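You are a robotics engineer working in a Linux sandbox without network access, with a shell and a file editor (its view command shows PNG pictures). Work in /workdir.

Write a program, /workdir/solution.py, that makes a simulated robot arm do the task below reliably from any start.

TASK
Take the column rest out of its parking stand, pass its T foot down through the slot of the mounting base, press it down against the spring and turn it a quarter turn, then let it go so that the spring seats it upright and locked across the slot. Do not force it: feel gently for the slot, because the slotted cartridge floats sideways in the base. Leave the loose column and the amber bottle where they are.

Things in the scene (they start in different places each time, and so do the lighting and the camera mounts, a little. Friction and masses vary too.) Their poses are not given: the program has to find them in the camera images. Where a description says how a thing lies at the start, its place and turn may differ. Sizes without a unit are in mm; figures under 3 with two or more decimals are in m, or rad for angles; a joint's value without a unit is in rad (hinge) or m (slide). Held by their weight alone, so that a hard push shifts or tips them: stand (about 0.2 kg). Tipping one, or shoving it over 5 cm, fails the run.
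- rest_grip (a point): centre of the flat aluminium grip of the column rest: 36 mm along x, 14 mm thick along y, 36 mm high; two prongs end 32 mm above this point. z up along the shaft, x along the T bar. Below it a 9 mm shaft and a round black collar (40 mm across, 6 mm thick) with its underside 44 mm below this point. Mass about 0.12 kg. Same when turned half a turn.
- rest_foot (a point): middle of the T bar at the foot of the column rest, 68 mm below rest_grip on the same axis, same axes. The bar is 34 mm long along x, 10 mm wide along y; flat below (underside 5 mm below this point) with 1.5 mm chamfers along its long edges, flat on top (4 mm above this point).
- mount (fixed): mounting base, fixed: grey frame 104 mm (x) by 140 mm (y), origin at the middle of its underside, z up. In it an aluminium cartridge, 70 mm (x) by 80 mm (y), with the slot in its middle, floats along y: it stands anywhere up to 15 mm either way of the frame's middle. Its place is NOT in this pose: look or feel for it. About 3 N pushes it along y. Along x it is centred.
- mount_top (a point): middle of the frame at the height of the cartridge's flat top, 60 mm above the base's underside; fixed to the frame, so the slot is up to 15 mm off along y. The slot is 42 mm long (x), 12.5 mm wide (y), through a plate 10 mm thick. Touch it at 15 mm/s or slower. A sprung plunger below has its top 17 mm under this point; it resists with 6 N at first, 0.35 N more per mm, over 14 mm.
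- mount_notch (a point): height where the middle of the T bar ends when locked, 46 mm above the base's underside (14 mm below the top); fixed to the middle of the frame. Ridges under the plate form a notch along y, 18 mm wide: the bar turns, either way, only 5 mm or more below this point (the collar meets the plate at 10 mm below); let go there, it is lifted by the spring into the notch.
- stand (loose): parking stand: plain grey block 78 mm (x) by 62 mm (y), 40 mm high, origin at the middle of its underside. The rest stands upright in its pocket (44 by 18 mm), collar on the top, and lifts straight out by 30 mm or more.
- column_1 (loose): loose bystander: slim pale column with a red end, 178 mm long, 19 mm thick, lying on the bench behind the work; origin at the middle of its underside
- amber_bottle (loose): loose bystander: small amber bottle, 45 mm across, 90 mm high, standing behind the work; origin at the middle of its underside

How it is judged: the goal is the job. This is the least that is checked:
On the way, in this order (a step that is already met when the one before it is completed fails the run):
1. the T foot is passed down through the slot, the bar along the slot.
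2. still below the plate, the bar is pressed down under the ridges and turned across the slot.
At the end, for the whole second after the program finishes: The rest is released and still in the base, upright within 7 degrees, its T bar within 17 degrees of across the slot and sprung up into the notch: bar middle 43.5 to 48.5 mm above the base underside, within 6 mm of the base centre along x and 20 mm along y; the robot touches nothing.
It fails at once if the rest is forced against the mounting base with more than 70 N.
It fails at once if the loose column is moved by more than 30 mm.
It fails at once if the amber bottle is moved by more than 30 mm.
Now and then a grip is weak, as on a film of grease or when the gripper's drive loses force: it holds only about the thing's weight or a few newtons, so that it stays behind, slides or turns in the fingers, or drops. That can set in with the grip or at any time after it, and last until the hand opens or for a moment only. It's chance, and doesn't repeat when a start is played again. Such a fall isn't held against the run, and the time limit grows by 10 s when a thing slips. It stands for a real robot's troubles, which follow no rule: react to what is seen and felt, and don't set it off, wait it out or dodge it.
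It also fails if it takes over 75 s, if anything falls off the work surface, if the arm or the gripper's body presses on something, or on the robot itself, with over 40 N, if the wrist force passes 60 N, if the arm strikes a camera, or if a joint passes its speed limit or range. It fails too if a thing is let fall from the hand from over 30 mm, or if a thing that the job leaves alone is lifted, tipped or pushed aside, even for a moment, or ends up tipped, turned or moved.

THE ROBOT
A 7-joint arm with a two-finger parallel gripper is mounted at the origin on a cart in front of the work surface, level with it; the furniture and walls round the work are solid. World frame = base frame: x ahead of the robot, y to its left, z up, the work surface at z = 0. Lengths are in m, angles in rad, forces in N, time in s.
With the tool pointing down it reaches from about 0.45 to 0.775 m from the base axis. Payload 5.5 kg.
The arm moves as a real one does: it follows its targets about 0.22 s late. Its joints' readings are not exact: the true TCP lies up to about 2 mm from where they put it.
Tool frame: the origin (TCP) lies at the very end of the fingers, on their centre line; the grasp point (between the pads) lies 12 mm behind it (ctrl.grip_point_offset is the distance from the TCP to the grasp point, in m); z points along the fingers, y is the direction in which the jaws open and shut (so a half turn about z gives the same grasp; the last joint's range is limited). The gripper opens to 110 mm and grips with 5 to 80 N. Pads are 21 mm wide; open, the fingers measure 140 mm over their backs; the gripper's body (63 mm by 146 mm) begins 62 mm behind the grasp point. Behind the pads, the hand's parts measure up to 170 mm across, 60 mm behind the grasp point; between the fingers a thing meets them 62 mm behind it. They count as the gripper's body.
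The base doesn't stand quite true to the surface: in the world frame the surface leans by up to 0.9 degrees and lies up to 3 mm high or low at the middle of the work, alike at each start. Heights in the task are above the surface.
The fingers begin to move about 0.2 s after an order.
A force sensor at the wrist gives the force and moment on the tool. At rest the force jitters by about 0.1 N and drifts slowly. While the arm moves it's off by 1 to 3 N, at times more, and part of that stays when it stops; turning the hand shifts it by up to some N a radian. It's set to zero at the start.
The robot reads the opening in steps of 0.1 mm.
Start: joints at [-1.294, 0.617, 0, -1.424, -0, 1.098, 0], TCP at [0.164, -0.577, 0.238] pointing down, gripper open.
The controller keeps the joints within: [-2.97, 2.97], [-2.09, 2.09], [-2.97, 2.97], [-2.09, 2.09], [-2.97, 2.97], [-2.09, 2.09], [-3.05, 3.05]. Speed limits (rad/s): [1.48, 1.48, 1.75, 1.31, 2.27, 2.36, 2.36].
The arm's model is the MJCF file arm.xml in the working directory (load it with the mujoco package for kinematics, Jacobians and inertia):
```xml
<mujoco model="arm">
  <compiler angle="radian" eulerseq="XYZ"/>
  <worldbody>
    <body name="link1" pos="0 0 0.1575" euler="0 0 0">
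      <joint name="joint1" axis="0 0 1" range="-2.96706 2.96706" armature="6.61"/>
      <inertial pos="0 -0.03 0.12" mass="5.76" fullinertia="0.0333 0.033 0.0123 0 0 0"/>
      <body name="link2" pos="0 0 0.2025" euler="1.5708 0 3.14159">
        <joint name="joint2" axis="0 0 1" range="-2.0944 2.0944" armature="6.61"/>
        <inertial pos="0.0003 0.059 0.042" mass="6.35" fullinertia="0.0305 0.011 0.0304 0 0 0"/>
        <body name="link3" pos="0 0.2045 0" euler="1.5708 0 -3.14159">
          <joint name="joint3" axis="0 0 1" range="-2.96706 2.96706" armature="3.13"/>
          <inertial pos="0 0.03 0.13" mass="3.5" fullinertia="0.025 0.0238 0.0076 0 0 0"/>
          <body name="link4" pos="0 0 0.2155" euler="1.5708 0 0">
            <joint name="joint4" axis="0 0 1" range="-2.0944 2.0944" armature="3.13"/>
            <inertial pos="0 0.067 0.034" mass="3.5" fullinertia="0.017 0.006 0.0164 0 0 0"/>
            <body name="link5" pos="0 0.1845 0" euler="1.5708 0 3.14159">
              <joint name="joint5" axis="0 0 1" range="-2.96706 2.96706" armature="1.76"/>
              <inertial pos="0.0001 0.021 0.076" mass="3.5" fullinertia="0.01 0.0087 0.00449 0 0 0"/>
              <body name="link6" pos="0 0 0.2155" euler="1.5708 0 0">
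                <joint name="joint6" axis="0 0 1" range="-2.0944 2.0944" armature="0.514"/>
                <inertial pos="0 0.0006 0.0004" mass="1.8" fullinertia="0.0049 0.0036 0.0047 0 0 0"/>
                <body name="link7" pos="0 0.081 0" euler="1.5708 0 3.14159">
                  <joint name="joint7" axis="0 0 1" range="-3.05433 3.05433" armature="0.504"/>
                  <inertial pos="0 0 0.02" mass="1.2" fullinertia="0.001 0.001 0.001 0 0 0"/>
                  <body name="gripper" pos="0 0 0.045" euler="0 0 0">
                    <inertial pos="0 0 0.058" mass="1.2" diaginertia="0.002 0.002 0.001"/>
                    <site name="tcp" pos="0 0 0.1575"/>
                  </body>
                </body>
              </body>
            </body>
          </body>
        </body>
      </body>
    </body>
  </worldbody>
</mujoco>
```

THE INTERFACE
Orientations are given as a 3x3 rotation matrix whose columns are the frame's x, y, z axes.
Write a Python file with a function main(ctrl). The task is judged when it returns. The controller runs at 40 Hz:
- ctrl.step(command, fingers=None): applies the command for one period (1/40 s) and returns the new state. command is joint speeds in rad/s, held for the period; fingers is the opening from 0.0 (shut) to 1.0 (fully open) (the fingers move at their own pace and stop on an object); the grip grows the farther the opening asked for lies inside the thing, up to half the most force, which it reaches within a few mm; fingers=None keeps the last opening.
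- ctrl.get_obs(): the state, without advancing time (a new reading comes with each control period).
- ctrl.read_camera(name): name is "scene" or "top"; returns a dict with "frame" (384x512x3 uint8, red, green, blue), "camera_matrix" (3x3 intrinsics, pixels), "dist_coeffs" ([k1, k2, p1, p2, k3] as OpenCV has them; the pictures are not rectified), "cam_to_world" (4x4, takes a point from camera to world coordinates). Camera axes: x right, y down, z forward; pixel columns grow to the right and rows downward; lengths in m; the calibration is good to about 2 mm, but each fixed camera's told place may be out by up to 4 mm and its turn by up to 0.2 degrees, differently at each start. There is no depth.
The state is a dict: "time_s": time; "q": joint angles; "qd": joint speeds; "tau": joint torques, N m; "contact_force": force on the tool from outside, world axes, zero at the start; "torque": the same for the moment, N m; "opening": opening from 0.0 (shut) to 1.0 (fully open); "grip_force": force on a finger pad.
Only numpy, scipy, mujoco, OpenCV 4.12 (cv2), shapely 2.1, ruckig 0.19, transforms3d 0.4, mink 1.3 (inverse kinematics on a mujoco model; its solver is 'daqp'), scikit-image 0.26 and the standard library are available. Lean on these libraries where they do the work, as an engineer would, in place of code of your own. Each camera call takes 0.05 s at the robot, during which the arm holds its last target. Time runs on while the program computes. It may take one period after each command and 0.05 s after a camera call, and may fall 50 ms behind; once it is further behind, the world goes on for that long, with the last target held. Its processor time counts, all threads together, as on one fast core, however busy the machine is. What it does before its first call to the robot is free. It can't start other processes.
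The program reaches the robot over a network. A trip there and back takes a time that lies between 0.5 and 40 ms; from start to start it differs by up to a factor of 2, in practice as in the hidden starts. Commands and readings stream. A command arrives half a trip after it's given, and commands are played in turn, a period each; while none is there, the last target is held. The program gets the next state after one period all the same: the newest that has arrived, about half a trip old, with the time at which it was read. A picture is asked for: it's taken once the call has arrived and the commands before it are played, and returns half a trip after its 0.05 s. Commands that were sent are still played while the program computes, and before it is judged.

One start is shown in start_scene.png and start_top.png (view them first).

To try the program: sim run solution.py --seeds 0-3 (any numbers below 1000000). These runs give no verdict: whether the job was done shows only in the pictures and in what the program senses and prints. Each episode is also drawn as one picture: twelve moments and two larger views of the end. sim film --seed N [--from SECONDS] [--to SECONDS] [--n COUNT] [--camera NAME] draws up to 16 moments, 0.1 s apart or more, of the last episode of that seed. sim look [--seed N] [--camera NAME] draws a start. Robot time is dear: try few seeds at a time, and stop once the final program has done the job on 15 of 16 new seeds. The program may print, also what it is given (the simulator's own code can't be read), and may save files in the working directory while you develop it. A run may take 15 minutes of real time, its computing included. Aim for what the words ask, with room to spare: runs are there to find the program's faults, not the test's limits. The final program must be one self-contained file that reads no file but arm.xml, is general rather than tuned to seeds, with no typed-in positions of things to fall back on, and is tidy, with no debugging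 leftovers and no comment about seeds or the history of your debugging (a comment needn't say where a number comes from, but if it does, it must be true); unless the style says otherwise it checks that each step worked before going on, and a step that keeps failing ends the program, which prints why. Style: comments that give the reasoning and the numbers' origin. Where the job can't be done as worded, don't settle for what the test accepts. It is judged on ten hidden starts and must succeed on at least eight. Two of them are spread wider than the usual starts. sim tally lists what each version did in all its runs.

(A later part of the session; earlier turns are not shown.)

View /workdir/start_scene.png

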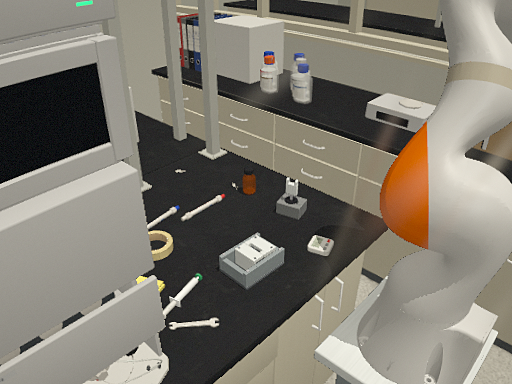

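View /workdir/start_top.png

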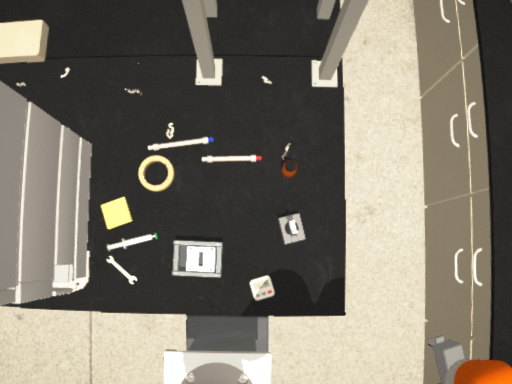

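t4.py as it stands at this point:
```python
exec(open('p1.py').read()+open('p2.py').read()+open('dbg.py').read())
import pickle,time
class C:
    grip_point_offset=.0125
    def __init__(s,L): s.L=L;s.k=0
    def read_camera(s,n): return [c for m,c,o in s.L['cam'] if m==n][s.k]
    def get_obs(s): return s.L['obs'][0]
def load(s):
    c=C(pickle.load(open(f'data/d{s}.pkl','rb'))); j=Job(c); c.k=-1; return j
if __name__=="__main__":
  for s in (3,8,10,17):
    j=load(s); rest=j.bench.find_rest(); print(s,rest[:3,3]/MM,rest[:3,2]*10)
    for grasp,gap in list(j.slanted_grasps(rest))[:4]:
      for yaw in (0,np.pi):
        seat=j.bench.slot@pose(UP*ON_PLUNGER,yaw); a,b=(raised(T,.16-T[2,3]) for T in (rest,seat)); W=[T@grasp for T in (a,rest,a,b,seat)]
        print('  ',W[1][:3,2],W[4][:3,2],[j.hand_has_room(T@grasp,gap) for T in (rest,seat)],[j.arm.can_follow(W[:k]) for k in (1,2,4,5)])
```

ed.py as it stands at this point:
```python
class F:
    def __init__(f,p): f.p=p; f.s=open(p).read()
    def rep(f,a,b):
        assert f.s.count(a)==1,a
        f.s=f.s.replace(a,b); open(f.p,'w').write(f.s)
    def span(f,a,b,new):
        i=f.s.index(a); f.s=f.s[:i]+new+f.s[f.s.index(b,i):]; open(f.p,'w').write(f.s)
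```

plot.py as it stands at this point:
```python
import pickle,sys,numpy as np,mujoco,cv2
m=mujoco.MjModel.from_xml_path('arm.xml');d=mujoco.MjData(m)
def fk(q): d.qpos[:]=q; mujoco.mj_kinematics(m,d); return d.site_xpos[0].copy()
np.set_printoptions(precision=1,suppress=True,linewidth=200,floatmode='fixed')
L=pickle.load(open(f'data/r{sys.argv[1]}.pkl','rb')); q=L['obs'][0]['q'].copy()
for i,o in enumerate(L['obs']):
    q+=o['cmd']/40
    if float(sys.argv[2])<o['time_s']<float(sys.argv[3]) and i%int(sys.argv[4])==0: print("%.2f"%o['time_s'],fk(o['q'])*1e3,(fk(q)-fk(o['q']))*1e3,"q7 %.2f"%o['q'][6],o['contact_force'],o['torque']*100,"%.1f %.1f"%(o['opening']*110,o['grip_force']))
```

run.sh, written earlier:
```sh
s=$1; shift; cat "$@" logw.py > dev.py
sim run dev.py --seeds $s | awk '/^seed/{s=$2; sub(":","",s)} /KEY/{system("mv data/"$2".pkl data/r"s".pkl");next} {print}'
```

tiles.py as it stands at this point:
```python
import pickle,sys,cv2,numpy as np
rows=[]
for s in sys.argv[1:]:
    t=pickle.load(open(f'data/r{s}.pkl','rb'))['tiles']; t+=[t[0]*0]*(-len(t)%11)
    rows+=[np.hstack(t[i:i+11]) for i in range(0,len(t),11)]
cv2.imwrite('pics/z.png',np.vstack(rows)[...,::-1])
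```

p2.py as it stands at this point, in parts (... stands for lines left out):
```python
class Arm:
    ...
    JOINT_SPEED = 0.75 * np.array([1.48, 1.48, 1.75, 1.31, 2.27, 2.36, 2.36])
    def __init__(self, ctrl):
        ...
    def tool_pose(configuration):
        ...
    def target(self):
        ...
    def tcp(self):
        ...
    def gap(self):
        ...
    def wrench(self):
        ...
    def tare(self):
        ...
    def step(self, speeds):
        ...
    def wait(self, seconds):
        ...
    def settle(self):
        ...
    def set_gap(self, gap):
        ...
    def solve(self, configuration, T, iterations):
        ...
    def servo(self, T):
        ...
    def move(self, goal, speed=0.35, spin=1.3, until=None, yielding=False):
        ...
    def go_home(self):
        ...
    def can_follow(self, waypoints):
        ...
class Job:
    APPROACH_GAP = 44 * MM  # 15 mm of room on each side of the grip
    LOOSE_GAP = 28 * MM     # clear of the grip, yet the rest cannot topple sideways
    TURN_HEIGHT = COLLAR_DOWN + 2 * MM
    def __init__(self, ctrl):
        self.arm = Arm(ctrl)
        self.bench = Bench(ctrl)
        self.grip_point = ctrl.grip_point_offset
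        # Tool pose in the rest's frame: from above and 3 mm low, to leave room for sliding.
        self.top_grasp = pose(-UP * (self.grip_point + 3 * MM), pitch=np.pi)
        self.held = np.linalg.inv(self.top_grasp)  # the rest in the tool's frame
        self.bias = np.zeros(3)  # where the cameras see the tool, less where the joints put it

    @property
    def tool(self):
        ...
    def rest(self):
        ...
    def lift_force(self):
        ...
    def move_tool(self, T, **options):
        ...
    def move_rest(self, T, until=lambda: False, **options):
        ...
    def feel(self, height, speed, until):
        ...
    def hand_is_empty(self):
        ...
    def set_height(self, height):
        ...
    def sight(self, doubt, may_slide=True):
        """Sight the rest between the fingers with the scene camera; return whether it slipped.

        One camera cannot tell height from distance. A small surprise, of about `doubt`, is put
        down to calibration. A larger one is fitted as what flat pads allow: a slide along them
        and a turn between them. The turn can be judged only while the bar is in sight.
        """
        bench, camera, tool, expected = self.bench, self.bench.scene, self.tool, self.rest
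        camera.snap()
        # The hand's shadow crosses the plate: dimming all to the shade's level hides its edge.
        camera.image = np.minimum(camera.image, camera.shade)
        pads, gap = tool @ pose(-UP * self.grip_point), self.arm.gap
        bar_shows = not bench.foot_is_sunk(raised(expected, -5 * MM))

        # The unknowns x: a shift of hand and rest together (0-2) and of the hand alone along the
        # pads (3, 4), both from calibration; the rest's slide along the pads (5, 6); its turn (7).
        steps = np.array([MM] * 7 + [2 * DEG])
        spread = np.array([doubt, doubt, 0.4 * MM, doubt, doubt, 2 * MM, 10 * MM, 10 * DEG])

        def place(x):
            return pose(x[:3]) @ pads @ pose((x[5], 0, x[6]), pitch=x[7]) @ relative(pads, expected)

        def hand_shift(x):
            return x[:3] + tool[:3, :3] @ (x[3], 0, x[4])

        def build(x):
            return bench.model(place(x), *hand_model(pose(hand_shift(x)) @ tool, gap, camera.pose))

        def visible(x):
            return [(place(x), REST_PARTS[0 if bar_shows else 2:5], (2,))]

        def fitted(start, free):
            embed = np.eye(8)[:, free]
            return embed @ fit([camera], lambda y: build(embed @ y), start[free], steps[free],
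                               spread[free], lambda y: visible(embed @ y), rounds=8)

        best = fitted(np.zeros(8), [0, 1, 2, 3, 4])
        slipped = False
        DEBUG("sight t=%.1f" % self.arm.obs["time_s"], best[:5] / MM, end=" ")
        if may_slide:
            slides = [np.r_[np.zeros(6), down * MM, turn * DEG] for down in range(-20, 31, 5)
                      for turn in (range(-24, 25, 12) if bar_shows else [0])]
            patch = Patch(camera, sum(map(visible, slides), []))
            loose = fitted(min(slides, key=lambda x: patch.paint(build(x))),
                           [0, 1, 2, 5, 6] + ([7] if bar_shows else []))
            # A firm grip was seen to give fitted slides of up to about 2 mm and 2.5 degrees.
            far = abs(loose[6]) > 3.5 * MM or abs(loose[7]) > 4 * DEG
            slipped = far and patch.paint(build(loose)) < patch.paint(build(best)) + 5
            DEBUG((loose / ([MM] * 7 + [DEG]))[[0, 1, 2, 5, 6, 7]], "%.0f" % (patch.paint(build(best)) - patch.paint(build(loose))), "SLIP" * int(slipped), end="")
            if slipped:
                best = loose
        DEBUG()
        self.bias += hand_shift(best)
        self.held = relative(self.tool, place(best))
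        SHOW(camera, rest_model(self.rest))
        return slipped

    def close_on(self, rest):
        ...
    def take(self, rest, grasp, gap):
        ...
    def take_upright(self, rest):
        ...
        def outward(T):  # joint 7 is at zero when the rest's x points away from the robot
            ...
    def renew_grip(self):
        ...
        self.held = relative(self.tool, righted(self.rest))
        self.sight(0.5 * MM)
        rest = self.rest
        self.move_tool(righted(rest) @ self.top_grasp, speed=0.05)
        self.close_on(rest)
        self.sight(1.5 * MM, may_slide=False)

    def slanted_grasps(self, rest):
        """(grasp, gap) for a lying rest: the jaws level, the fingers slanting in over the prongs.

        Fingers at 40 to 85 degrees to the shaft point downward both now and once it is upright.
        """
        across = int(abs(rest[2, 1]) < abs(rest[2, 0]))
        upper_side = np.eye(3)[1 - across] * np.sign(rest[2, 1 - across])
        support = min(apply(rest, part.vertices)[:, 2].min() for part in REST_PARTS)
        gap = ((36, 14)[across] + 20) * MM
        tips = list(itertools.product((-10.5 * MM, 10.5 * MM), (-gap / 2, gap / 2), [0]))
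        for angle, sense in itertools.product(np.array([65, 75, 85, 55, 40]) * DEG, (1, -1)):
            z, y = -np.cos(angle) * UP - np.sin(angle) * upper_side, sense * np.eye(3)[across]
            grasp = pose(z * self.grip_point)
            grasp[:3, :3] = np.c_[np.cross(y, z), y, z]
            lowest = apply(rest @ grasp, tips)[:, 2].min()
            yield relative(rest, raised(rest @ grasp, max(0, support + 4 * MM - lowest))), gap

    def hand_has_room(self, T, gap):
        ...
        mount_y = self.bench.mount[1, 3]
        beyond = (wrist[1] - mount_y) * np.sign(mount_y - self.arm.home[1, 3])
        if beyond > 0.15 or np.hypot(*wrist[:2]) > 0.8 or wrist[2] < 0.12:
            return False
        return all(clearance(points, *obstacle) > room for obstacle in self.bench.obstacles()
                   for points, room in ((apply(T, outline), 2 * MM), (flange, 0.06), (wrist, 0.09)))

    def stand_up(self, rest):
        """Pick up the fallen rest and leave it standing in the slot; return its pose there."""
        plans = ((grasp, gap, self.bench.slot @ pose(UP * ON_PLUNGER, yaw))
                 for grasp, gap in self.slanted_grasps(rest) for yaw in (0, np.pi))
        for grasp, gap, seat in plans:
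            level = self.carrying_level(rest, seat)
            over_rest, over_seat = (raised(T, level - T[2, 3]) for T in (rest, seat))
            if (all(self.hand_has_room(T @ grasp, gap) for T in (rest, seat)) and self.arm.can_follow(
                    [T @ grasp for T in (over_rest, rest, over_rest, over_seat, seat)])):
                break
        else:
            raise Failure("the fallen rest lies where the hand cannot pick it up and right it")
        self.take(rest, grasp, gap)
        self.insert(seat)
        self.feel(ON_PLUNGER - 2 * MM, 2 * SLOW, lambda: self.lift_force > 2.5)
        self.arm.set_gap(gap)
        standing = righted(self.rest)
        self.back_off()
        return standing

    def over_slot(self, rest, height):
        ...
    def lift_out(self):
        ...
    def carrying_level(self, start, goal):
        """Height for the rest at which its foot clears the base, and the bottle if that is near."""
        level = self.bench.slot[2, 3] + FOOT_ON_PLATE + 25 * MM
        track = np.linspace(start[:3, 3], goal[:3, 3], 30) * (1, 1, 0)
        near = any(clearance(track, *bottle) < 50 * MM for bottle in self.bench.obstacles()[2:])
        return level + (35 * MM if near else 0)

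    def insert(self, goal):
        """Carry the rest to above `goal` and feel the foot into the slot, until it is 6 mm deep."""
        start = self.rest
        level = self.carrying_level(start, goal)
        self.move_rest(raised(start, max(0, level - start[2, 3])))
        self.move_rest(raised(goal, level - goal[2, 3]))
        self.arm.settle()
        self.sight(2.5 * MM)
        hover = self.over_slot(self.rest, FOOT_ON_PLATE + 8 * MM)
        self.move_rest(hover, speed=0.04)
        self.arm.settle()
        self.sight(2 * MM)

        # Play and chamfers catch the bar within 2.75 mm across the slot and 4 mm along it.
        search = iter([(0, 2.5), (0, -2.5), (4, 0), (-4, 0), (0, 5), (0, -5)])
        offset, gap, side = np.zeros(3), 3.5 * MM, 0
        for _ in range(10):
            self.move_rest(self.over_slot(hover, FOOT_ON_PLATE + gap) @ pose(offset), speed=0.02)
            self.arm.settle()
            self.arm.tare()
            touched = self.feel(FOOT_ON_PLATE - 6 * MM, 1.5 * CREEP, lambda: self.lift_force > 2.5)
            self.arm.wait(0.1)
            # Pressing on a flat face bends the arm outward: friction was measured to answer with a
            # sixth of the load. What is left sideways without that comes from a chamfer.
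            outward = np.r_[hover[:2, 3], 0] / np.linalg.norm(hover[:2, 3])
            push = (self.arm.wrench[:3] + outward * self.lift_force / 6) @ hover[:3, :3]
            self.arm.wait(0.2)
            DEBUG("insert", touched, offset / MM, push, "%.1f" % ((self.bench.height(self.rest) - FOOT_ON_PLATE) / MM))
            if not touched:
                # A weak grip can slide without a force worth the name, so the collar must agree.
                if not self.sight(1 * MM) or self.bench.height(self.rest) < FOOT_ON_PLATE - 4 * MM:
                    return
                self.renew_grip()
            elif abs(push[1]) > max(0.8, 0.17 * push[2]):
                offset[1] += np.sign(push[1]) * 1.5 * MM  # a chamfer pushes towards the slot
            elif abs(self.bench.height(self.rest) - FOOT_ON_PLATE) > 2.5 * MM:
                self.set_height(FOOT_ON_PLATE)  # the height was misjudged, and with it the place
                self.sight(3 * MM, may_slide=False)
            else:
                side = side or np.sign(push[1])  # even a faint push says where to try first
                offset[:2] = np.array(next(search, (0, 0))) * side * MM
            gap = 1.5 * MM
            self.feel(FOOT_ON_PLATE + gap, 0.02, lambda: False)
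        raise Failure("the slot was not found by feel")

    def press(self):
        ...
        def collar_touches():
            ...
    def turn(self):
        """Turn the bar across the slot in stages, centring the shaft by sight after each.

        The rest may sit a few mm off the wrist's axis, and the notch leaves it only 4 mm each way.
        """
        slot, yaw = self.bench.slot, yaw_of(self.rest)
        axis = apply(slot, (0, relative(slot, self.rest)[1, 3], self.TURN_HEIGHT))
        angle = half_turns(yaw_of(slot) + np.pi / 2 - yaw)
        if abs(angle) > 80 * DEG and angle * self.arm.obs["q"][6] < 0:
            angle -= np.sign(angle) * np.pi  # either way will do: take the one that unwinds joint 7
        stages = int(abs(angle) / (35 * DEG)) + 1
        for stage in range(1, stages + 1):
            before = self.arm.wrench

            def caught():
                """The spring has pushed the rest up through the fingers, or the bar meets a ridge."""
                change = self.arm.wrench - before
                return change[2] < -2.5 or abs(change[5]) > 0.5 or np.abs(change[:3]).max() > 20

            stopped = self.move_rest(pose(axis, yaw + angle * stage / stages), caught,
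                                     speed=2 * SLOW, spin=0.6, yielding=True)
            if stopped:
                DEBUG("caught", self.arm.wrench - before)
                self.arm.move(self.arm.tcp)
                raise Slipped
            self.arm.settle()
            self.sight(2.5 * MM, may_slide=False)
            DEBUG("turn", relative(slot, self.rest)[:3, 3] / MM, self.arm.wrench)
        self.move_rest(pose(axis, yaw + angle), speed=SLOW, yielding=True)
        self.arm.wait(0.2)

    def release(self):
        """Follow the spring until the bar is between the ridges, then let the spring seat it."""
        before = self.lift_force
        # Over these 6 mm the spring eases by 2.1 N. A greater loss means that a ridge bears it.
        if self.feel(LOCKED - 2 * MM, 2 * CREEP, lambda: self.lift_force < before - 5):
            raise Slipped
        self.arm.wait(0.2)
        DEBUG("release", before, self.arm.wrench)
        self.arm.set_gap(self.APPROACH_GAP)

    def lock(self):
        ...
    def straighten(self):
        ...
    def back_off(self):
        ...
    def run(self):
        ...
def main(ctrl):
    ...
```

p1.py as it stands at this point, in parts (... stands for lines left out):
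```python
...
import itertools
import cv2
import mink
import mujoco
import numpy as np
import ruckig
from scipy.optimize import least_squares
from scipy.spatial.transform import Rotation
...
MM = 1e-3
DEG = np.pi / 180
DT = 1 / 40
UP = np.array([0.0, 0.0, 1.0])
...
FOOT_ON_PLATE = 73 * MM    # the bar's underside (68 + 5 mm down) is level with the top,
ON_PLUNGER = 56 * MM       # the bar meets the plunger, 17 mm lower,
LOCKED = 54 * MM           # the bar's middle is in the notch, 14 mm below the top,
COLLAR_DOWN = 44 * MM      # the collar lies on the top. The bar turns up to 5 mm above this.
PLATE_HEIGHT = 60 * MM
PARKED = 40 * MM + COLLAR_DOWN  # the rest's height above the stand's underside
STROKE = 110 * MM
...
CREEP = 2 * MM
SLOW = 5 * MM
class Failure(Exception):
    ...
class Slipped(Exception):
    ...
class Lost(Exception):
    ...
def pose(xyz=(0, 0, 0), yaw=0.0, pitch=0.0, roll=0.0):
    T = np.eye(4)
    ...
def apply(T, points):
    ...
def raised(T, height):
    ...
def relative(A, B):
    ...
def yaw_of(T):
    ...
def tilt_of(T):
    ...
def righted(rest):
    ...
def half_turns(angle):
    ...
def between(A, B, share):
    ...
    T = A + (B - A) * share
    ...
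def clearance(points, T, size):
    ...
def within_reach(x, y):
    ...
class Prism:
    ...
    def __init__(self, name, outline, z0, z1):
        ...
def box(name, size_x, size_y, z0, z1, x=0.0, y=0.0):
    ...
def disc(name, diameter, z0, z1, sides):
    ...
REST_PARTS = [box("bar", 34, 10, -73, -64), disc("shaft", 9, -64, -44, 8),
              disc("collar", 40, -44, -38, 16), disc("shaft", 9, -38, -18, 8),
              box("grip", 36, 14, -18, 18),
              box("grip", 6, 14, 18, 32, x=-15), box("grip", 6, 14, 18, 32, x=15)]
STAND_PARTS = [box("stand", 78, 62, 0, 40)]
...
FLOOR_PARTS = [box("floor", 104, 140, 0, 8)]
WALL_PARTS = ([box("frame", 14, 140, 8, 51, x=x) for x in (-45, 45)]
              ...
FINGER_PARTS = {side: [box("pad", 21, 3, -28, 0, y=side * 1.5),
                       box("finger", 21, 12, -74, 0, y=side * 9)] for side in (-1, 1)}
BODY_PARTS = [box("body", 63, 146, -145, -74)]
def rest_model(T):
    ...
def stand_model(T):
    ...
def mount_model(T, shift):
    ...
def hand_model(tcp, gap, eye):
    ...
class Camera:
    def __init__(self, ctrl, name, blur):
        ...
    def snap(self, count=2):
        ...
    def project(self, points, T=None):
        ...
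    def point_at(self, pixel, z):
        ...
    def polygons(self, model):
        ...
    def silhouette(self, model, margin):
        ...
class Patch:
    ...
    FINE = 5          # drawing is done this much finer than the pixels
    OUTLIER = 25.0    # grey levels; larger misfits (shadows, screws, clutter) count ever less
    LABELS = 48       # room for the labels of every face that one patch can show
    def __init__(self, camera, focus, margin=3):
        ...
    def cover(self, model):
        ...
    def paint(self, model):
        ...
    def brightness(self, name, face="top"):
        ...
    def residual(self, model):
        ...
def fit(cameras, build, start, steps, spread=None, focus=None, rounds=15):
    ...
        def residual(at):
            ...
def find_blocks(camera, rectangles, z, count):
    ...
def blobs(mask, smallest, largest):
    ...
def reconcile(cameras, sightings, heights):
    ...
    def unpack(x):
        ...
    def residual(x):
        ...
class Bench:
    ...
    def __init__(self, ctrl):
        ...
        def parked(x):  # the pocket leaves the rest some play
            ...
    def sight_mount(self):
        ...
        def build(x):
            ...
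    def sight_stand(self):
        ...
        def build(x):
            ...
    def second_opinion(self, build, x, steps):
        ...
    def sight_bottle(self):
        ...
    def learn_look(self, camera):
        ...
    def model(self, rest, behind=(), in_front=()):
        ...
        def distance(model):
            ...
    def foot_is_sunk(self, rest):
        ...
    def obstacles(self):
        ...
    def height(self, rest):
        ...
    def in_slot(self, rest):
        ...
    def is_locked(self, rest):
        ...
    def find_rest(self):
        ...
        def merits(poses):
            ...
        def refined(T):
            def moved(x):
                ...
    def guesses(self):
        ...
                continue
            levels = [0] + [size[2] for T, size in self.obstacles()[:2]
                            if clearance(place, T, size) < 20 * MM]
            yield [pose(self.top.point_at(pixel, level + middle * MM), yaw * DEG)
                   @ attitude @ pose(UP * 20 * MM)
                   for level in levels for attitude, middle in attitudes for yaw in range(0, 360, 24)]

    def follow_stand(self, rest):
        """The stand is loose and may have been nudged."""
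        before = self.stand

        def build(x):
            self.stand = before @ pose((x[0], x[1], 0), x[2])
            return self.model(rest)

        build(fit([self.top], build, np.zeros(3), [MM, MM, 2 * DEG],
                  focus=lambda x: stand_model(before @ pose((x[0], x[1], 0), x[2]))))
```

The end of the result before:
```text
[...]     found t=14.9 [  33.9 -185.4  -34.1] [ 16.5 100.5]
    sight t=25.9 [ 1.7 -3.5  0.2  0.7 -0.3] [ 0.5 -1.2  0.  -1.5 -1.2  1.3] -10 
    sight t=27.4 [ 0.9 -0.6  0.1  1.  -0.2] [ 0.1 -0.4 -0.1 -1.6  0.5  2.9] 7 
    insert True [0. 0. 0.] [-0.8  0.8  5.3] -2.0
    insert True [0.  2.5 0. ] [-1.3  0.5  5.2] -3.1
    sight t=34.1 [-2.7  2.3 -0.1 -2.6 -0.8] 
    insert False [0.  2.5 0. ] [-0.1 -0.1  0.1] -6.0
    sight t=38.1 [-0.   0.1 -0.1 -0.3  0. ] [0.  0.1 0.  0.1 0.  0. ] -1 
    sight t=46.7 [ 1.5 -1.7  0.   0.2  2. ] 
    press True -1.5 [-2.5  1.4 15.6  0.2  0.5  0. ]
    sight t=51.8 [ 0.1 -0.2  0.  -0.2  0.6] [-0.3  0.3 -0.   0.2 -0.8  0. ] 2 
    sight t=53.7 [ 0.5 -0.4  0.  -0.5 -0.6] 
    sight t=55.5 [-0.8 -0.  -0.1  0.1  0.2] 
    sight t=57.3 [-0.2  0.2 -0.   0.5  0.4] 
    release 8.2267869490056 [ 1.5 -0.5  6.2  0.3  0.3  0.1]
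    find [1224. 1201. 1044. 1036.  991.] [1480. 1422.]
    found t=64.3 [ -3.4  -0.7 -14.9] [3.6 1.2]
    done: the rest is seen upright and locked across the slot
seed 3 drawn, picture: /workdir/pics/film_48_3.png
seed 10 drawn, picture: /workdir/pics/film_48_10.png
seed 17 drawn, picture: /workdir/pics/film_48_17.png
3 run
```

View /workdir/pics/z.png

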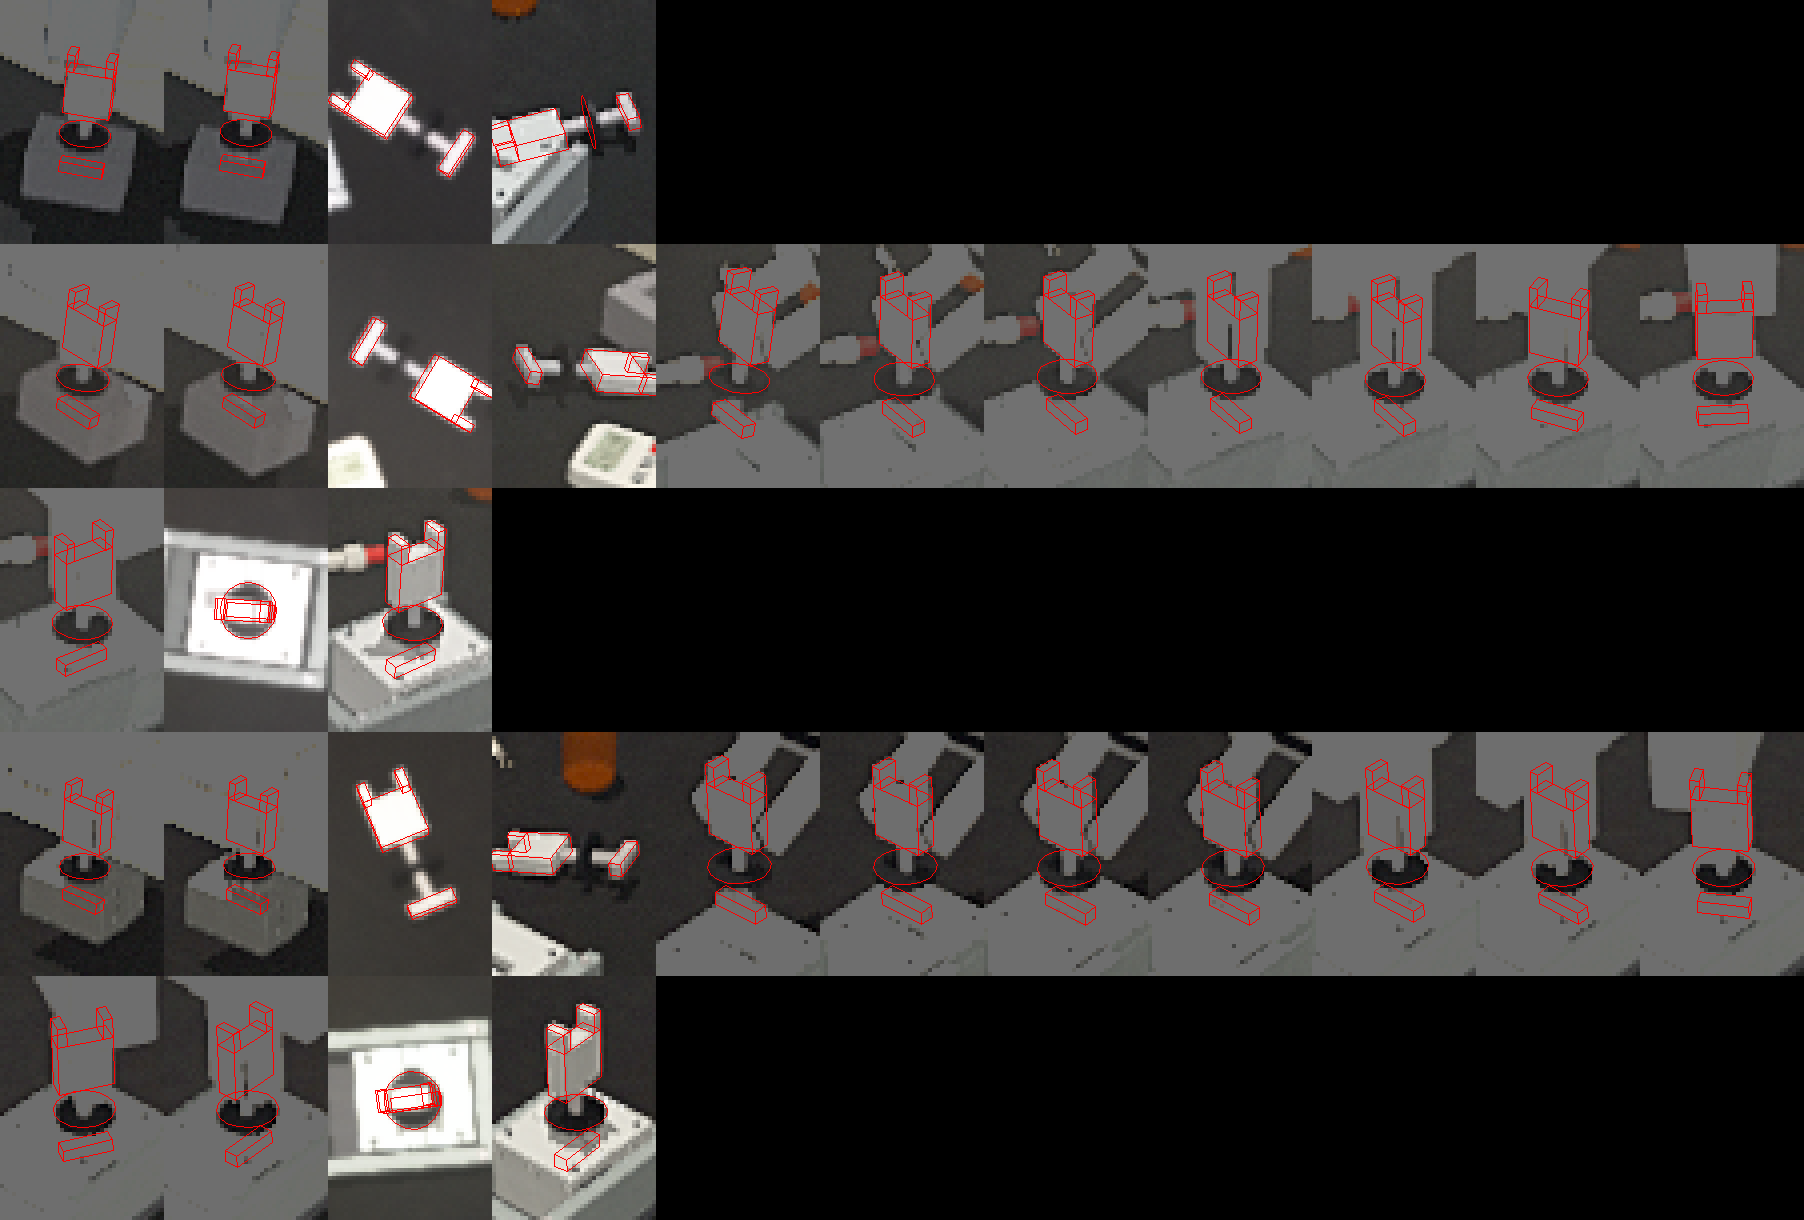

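```bash
cd /workdir; cat > t6.py <<'E'
from t4 import *
A=[]
for s in (4,5,6,7,9,10,11,12,13,17):
    c=C(pickle.load(open(f'data/r{s}.pkl','rb'))); j=Job(c); c.k=-1; b=j.bench; o=[]
    for cam in b.cameras:
        cam.snap(); P=lambda x:b.slot@pose((x[0],x[1],LOCKED),np.pi/2)
        o+=list(fit([cam],lambda x:b.model(P(x)),[0,0],[MM,MM],focus=lambda x:rest_model(P(x)))/MM)
    A.append(o);print(s,np.array(o))
print(np.mean(A,0))
E
OPENBLAS_NUM_THREADS=1 python t6.py
python - <<'E'
from ed import F
f=F('p2.py')
f.rep("0.4 * MM, doubt, doubt, 2 * MM","0.4 * MM, doubt / 2, doubt / 2, 2 * MM")
f.span("    def slanted_grasps","        across =",'''    def lying_grasps(self, rest, angles):
        """(grasp, gap) for a lying rest: the jaws level, the fingers at these angles to the shaft."""
''')
f.rep("np.array([65, 75, 85, 55, 40])","np.array(angles)")
f.rep("grasp = pose(z * self.grip_point)","grasp = pose(z * self.grip_point - UP * 3 * MM)")
f.span("    def stand_up","        self.take(rest, grasp, gap)\n        self.insert",'''    def plan_pick(self, rest, goals, angles):
        """The first (grasp, gap, goal) with which the lying rest can be taken to a goal, or None."""
        for (grasp, gap), goal in itertools.product(self.lying_grasps(rest, angles), goals):
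            level = self.carrying_level(rest, goal)
            over_rest, over_goal = (raised(T, level - T[2, 3]) for T in (rest, goal))
            path = [T @ grasp for T in (over_rest, rest, over_rest, over_goal, goal)]
            if (self.hand_has_room(path[1], gap) and self.hand_has_room(path[-1], gap)
                    and self.arm.can_follow(path)):
                return grasp, gap, goal
        return None

    def plan_standing_up(self, rest):
        """Fingers that slant in over the prongs point downward both now and once it is upright."""
        seats = [self.bench.slot @ pose(UP * ON_PLUNGER, yaw) for yaw in (0, np.pi)]
        return self.plan_pick(rest, seats, [65, 75, 85, 55, 40])

    def lay_in_the_open(self, rest):
        """Grip the lying rest from straight above and lay it where it can be stood up."""
        spots = (T for T in self.bench.open_spots(rest) if self.plan_standing_up(T))
        plan = self.plan_pick(rest, list(itertools.islice(spots, 2)), [100, 115])
        if plan is None:
            raise Failure("the fallen rest lies where the hand cannot pick it up and right it")
        grasp, gap, spot = plan
        self.take(rest, grasp, gap)
        self.carry(spot)
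        self.move_rest(raised(spot, 7 * MM), speed=0.2)
        self.arm.settle()
        self.arm.tare()
        self.feel(self.bench.height(spot) - 3 * MM, SLOW, lambda: self.lift_force > 2.5)
        self.arm.set_gap(gap)
        self.back_off()
        return spot

    def stand_up(self, rest):
        """Pick up the fallen rest and leave it standing in the slot; return its pose there."""
        plan = self.plan_standing_up(rest)
        if plan is None:
            rest = self.lay_in_the_open(rest)
            plan = self.plan_standing_up(rest)
            if plan is None:
                raise Lost("the rest cannot be stood up from this posture of the arm")
        grasp, gap, seat = plan
''')
f.span("    def insert(self","        self.sight(2.5 * MM)\n        hover",'''    def carry(self, goal):
        """Lift the rest and bring it to above `goal`."""
        start = self.rest
        level = self.carrying_level(start, goal)
        self.move_rest(raised(start, max(0, level - start[2, 3])))
        self.move_rest(raised(goal, level - goal[2, 3]))
        self.arm.settle()

    def insert(self, goal):
        """Carry the rest to above `goal` and feel the foot into the slot, until it is 6 mm deep."""
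        self.carry(goal)
''')
f.rep("        axis = apply(slot, (0, relative","        axis = apply(slot, (self.notch_trim, relative")
f.rep("joints put it\n","joints put it\n        self.notch_trim = 0.0    # where along the slot the notch is sought\n")
f.rep("before - 5):\n            raise Slipped","before - 5):\n            self.notch_trim = -self.notch_trim or 3 * MM  # next time try one side, then the other\n            raise Slipped")
f=F('p1.py')
f.rep("    def follow_stand",'''    def open_spots(self, rest):
        """A few poses for the lying rest on bare bench near the work, its prongs to one side."""
        middle = (self.mount[:3, 3] + self.stand[:3, 3]) / 2
        outline = np.vstack([part.vertices for part in REST_PARTS])
        heading = np.arctan2(rest[1, 2], rest[0, 2])
        grey = self.top.first.max(2)
        shifts = sorted(itertools.product(np.arange(-3, 4) * 0.05, repeat=2), key=np.linalg.norm)
        spots = []
        for shift, side in itertools.product(shifts, (-np.pi / 2, np.pi / 2)):
            T = pose(yaw=side - heading) @ rest
            T[:3, 3] = middle + (*shift, 0)
            T = raised(T, middle[2] - apply(T, outline)[:, 2].min())
            # Mid-reach, and evenly dark for 30 mm around (10 pixels), which leaves the fingers room.
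            if (0.5 < np.hypot(*T[:2, 3]) < 0.7
                    and np.ptp(grey[self.top.silhouette(rest_model(T), 10) > 0]) < 50):
                spots.append(T)
                if len(spots) == 6:
                    break
        return spots

    def follow_stand''')
E
sh run.sh 3,8 p1.py p2.py dbg.py drop.py | grep -v "^    turn"
```

```text
4 [-2.3  1.9 -3.   1.8]
5 [-2.1  1.9 -2.6  2.8]
6 [-2.2 -0.2 -1.6 -1.3]
7 [-2.8  2.2 -2.8  2.6]
9 [ 0.3  1.4 -0.9  0.4]
10 [-2.1  2.3 -2.1 -0.5]
11 [-2.9  0.2 -2.9  0.4]
12 [-2.6  2.8 -3.5  3. ]
13 [-1.   1.1 -1.7  0.6]
17 [-3.1 -2.1 -2.9 -1. ]
[-2.1  1.2 -2.4  0.9]
seed 3: ran (17.25 s, 2.02 s of it while the program computed)
  peaks (forces smoothed over 0.04 s; joint_speed as a share of its limit): {'wrist_N': 2.92, 'joint_speed': 0.71}
  printed:
    sight t=6.0 [ 0.8 -2.   0.  -0.2 -0.1] 
    sight t=7.1 [ 0.3 -0.3  0.1  0.  -0. ] [ 0.  -0.2  0.  -0.2 -0.6  0. ] 1 
    TEST drop: looking for it
    find [1348.  723.  692.  659.  488.] [1638.]
    found t=14.9 [ -37.7 -139.5  -33.3] [ 39.8 100.2]
    stopped: the fallen rest lies where the hand cannot pick it up and right it
seed 8: ran (83.73 s, 4.03 s of it while the program computed)
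  peaks (forces smoothed over 0.04 s; joint_speed as a share of its limit): {'wrist_N': 28.1, 'joint_speed': 0.64}
  printed:
    sight t=5.7 [ 0.4 -0.3 -0.   0.3  0.2] 
    sight t=6.6 [ 0.  -0.1  0.  -0.  -0. ] [-0.1  0.   0.   0.1 -0.3  0. ] -0 
    TEST drop: looking for it
    find [1094.  938.  826.  678.  620.] [1766.]
    found t=13.7 [-157.  -141.2  -37.4] [ 9.9 95.2]
    the fingers closed on nothing: looking for it
    find [1722.  960.  865.  789.  710.] [1970.]
    found t=40.3 [ -63.3 -245.1  -33.9] [ 49.  100.6]
    sight t=50.7 [ 1.6 -0.6  0.1  0.6 -1.7] [ 2.1 -2.3  0.2 -0.7  1.7 -4.7] 16 SLIP
    sight t=52.2 [ 0.1 -0.2  0.  -0.1 -0.2] [ 0.5 -0.5  0.  -1.   0.3  3.5] 7 
    insert True [0. 0. 0.] [0.3 0.7 5.2] -1.5
    insert False [0.  2.5 0. ] [-0.3  1.4 -0.2] -6.0
    sight t=59.4 [ 0.  0. -0.  0.  0.] [-0.   0.1 -0.  -0.  -0.1  0. ] -1 
    sight t=67.9 [ 0.2 -0.3  0.  -0.5  0.2] 
    press True -2.1 [-2.4 -1.1 15.7 -0.2  0.5  0. ]
    sight t=73.1 [-0.4  0.6 -0.  -0.2 -0.1] [0.  0.5 0.  0.2 0.5 0. ] -2 
    sight t=75.0 [-0.2 -0.6 -0.1 -0.2  0.4] 
    sight t=76.7 [-0.2  0.1 -0.  -0.   0.5] 
    sight t=78.6 [-0.2 -0.6 -0.1  1.  -0.2] 
    release 8.14237438890922 [-7.3 -3.5  6.2 -0.  -0.2 -0. ]
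    done: the rest was felt to enter the notch; no time was left to look at it
seed 3 drawn, picture: /workdir/pics/film_50_3.png
seed 8 drawn, picture: /workdir/pics/film_50_8.png
2 run
```

```bash
cd /workdir; cat > t6.py <<'E'
from t4 import *
A=[];T=[]
for s in (4,5,6,7,9,10,11,12,13,17):
    c=C(pickle.load(open(f'data/r{s}.pkl','rb'))); j=Job(c); b=j.bench; o=[]; cam=b.scene
    obs=[o for m,_,o in c.L['cam'] if m=='scene'][-3]; j.arm.obs=obs; t0=j.arm.tcp
    j.arm.obs=[o for o in c.L['obs'] if o['opening']<.14][-1]; t1=j.arm.tcp
    j.arm.obs=[o for o in c.L['obs'] if o['time_s']>j.arm.obs['time_s']+.3][0]; t2=j.arm.tcp
    for k,h,cap in ((-3,.0462,1),(-3,.0462,0),(-1,LOCKED,1),(-1,LOCKED,0)):
        c.k=k; cam.snap(); P=lambda x:b.slot@pose((x[0],x[1],h),np.pi/2)
        if cap: cam.image=np.minimum(cam.image,cam.shade)
        o+=list(fit([cam],lambda x:b.model(P(x)),[0,0],[MM,MM],focus=lambda x:[(P(x),REST_PARTS[2:3],(2,))])/MM)
        if not cap: T.append(cv2.resize(cv2.getRectSubPix(cam.image.astype('u1'),(41,51),tuple(map(int,cam.project(apply(b.slot,(0,0,.02)))[0]))),None,fx=8,fy=8,interpolation=0))
    o+=list((t1-t0)[:3,3]@b.slot[:3,:3]/MM)+list((t2-t1)[:3,3]@b.slot[:3,:2]/MM)
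    A.append(o);print(s,np.array(o))
print(np.mean(A,0))
E
OPENBLAS_NUM_THREADS=1 python t6.py; python plot.py 11 27.3 31 4; sim film --seed 8 --from 15 --to 38 --n 12
```

```text
4 [-0.4 -0.2 -0.3 -0.  -1.   0.3 -1.8  0.8  0.2 -0.1  5.9 -0.   0.1]
5 [-1.2 -0.3 -1.4  0.  -0.7  0.2 -0.7  1.6  1.4 -0.3  5.9 -0.  -0. ]
6 [-0.5 -2.5 -0.2 -2.6 -0.5 -2.5 -1.2 -1.   0.2  0.2  5.9 -0.1  0.1]
7 [-0.5  0.7 -0.5  0.7 -0.4  1.3 -2.3  2.6  0.7  0.   5.9 -0.1  0.1]
9 [-0.4 -0.1 -0.2 -0.6  0.1 -1.2 -0.4 -0.9  0.3 -0.1  5.9 -0.   0.1]
10 [-1.5 -1.1 -0.6 -1.7 -0.5 -1.6 -0.8 -0.6 -0.3  0.   5.9 -0.3 -0. ]
11 [-3.8  1.  -3.6 -0.1 -0.7 -0.2 -1.8 -0.   1.6 -0.2  6.  -0.1 -0.1]
12 [ 0.1 -0.2 -0.1 -0.1 -0.7  1.2 -1.6  1.5  0.1  0.6  6.  -0.1  0.1]
13 [ 0.  -0.  -0.  -0.1 -0.7 -0.3 -1.4  0.6 -0.1 -0.1  5.9 -0.1 -0.1]
17 [-1.5 -2.1 -1.3 -2.5 -1.5 -2.3 -2.5 -1.2  0.1 -0.1  5.9 -0.1 -0.1]
[-1.  -0.5 -0.8 -0.7 -0.7 -0.5 -1.5  0.3  0.4 -0.   5.9 -0.1  0. ]
27.35 [573.9  -0.4  91.9] [-0.3 -0.0 -0.3] q7 -1.28 [2.0 4.0 8.4] [-1.2 -4.5  1.0] 13.7 39.9
27.62 [573.9  -0.4  91.9] [-0.3  0.0 -0.3] q7 -1.29 [2.5 3.6 8.4] [-5.9 -3.9  0.7] 13.7 39.9
27.73 [573.9  -0.4  91.9] [ 0.2 -0.2 -0.3] q7 -1.29 [1.8 3.7 8.6] [-5.9 -2.1  1.4] 13.7 39.9
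27.82 [574.0  -0.5  91.9] [ 0.5 -0.3 -0.2] q7 -1.29 [1.2 4.5 8.6] [10.6 19.2  0.3] 13.7 39.9
27.93 [574.2  -0.5  91.9] [ 0.8 -0.4 -0.2] q7 -1.29 [0.7 4.6 8.4] [13.9 33.3  1.8] 13.7 39.9
28.02 [574.6  -0.7  91.9] [ 0.7 -0.4 -0.2] q7 -1.29 [0.3 4.6 8.3] [10.6 34.5  3.6] 13.7 39.9
28.12 [575.0  -0.9  91.9] [ 0.3 -0.2 -0.2] q7 -1.29 [0.6 4.5 8.9] [10.0 34.9  3.0] 13.7 39.9
28.23 [575.2  -1.0  91.9] [ 0.1 -0.1 -0.2] q7 -1.29 [0.5 4.3 8.5] [ 9.8 34.6  2.5] 13.7 39.9
28.32 [575.3  -1.0  91.9] [-0.0 -0.1  0.1] q7 -1.29 [0.4 4.4 8.7] [10.3 35.5  2.4] 13.7 39.9
28.43 [575.4  -1.0  92.0] [-0.1 -0.1  0.4] q7 -1.29 [0.4 4.4 8.3] [10.9 33.4  2.6] 13.7 39.9
28.52 [575.4  -1.0  92.3] [-0.1 -0.1  0.5] q7 -1.30 [0.4 4.7 8.4] [ 9.0 34.1  2.6] 13.7 39.9
28.62 [575.4  -1.0  92.6] [-0.1 -0.1  0.6] q7 -1.30 [-0.0  4.6  7.8] [11.7 33.9  3.2] 13.7 39.9
28.73 [575.4  -1.0  93.0] [-0.1 -0.0  0.6] q7 -1.30 [0.4 4.5 7.9] [ 9.8 33.7  4.4] 13.7 39.9
28.82 [575.4  -1.0  93.3] [-0.1 -0.1  0.7] q7 -1.30 [0.2 4.6 8.0] [10.2 33.3  1.1] 13.7 39.9
28.93 [575.4  -1.0  93.7] [-0.1 -0.1  0.7] q7 -1.30 [0.7 4.3 7.8] [11.3 34.2  2.7] 13.7 39.9
29.02 [575.4  -1.0  94.1] [-0.1 -0.1  0.7] q7 -1.30 [0.4 4.2 7.8] [ 9.2 32.1  3.2] 13.7 39.9
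29.12 [575.4  -1.0  94.5] [-0.1 -0.1  0.7] q7 -1.30 [0.4 4.4 7.2] [10.6 32.2  2.0] 13.7 39.9
29.23 [575.4  -1.0  94.9] [-0.1 -0.1  0.7] q7 -1.30 [0.5 4.4 7.4] [10.5 33.4  1.8] 13.7 39.9
29.32 [575.4  -1.0  95.3] [-0.1 -0.1  0.7] q7 -1.30 [0.5 4.3 7.4] [11.5 30.2  2.7] 13.7 39.9
29.43 [575.4  -1.0  95.7] [-0.1 -0.1  0.7] q7 -1.30 [0.4 4.4 7.2] [10.2 30.4  1.8] 13.7 39.9
29.52 [575.4  -1.0  96.1] [-0.1 -0.1  0.7] q7 -1.30 [0.6 4.0 7.1] [11.2 30.3  2.5] 13.7 39.9
29.62 [575.4  -1.0  96.5] [-0.1 -0.0  0.7] q7 -1.30 [0.6 4.2 6.9] [10.9 29.5  4.2] 13.7 39.9
29.73 [575.4  -1.0  96.9] [-0.1 -0.0  0.7] q7 -1.30 [0.7 4.1 6.7] [10.1 28.1  2.8] 13.7 39.9
29.82 [575.4  -1.0  97.3] [-0.1 -0.0  0.4] q7 -1.30 [0.9 4.3 6.5] [10.5 27.6  2.4] 13.7 39.9
29.93 [575.4  -1.0  97.6] [-0.1 -0.0  0.1] q7 -1.30 [0.5 4.3 6.6] [11.2 28.8  0.5] 13.7 39.9
30.02 [575.4  -1.0  97.8] [-0.1 -0.0 -0.1] q7 -1.30 [0.4 4.4 6.5] [10.0 28.8  1.6] 13.7 39.9
30.12 [575.4  -1.1  97.8] [-0.1 -0.0 -0.1] q7 -1.30 [0.7 4.0 6.7] [ 5.1 25.9  2.5] 13.7 39.9
30.23 [575.3  -1.1  97.8] [-0.1 -0.0 -0.1] q7 -1.30 [1.3 3.6 0.2] [-2.0  0.5  2.0] 20.5 0.0
30.32 [575.3  -1.1  97.7] [-0.0 -0.0 -0.0] q7 -1.30 [1.5 3.6 0.4] [0.1 0.6 2.1] 40.7 0.0
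30.43 [575.3  -1.1  97.7] [ 0.0 -0.0  0.0] q7 -1.30 [1.4 3.6 0.3] [-1.5 -0.1  1.1] 43.6 0.0
30.52 [575.3  -1.1  97.7] [ 0.0 -0.0  0.0] q7 -1.30 [1.7 3.7 0.5] [-2.0 -0.4  2.7] 43.9 0.0
30.62 [575.3  -1.1  97.7] [ 0.0 -0.0  0.1] q7 -1.30 [1.6 3.7 0.2] [-2.7  0.9  1.2] 44.0 0.0
30.73 [575.3  -1.1  97.7] [ 0.0 -0.0  3.5] q7 -1.30 [1.7 3.8 0.3] [-2.1  1.1  2.2] 44.0 0.0
30.82 [575.2  -1.1  98.8] [ 0.1 -0.0 13.5] q7 -1.30 [ 1.4  3.8 -0.3] [-2.1  0.4  2.0] 44.0 0.0
30.93 [575.2  -1.1 103.6] [ 0.1 -0.0 25.8] q7 -1.30 [ 2.2  3.5 -1.6] [-1.5  0.5  1.7] 44.0 0.0
picture: /workdir/pics/part_0_8.png
```

View /workdir/pics/part_0_8.png

```bash
cd /workdir; cp data/r3.pkl data/d3.pkl; cat > t7.py <<'E'
from t4 import *
j=load(3); rest=j.bench.find_rest(); S=j.bench.open_spots(rest)
for T in S: print(T[:3,3]/MM,T[:3,2],bool(j.plan_standing_up(T)),bool(j.plan_pick(rest,[T],[100,115])))
for g,gap in j.lying_grasps(rest,[85,100,115]): print(j.hand_has_room(rest@g,gap),j.hand_has_room(rest@g,gap-.008),relative(j.bench.mount,rest@g)[:3,3]/MM)
E
OPENBLAS_NUM_THREADS=1 python t7.py
```

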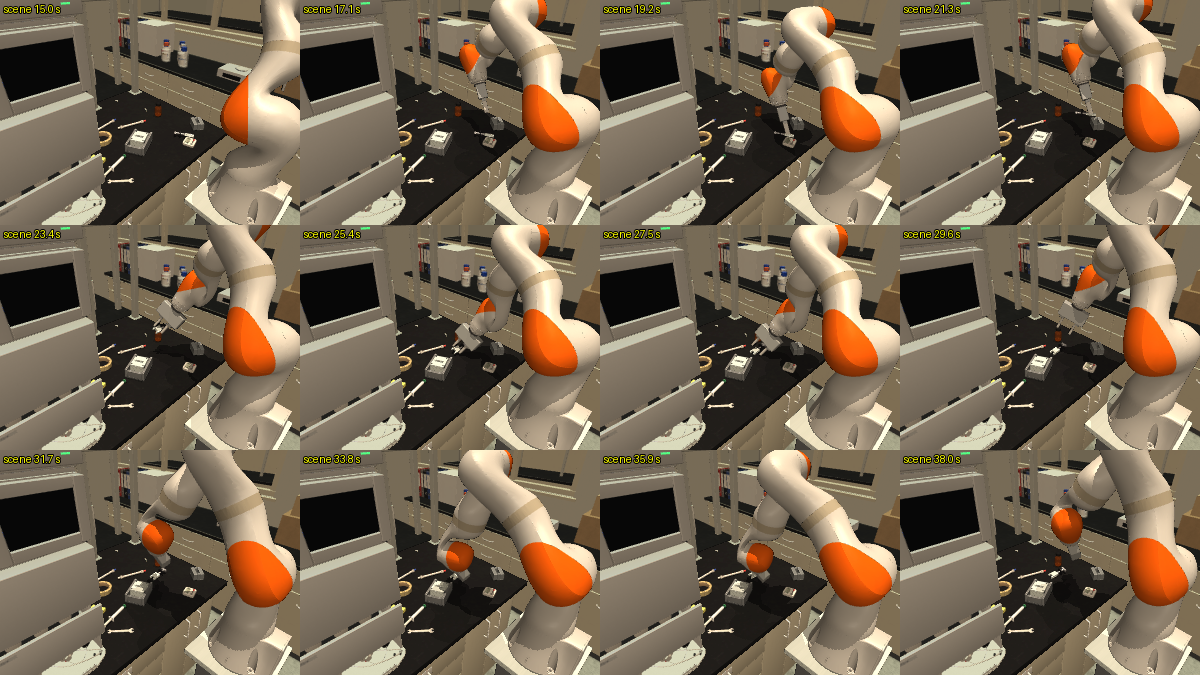

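```text
find [1348.  723.  693.  658.  487.] [1637.]
[ 516.  -112.2   13.8] [ 0.   1.  -0.2] True False
[ 566.  -112.2   13.8] [ 0.   1.  -0.2] True False
[ 566.  -162.2   13.8] [ 0.  -1.  -0.2] True False
[ 616.  -112.2   13.8] [ 0.  -1.  -0.2] False False
[ 616.  -112.2   13.8] [ 0.   1.  -0.2] True False
[ 616.  -162.2   13.8] [ 0.  -1.  -0.2] False False
False False [   7.6 -112.1    9.6]
False False [   7.6 -112.1    9.6]
False True [  10.1 -110.     6.9]
False True [  10.1 -110.     6.9]
False False [  12.6 -108.     9.5]
False False [  12.6 -108.     9.5]
```

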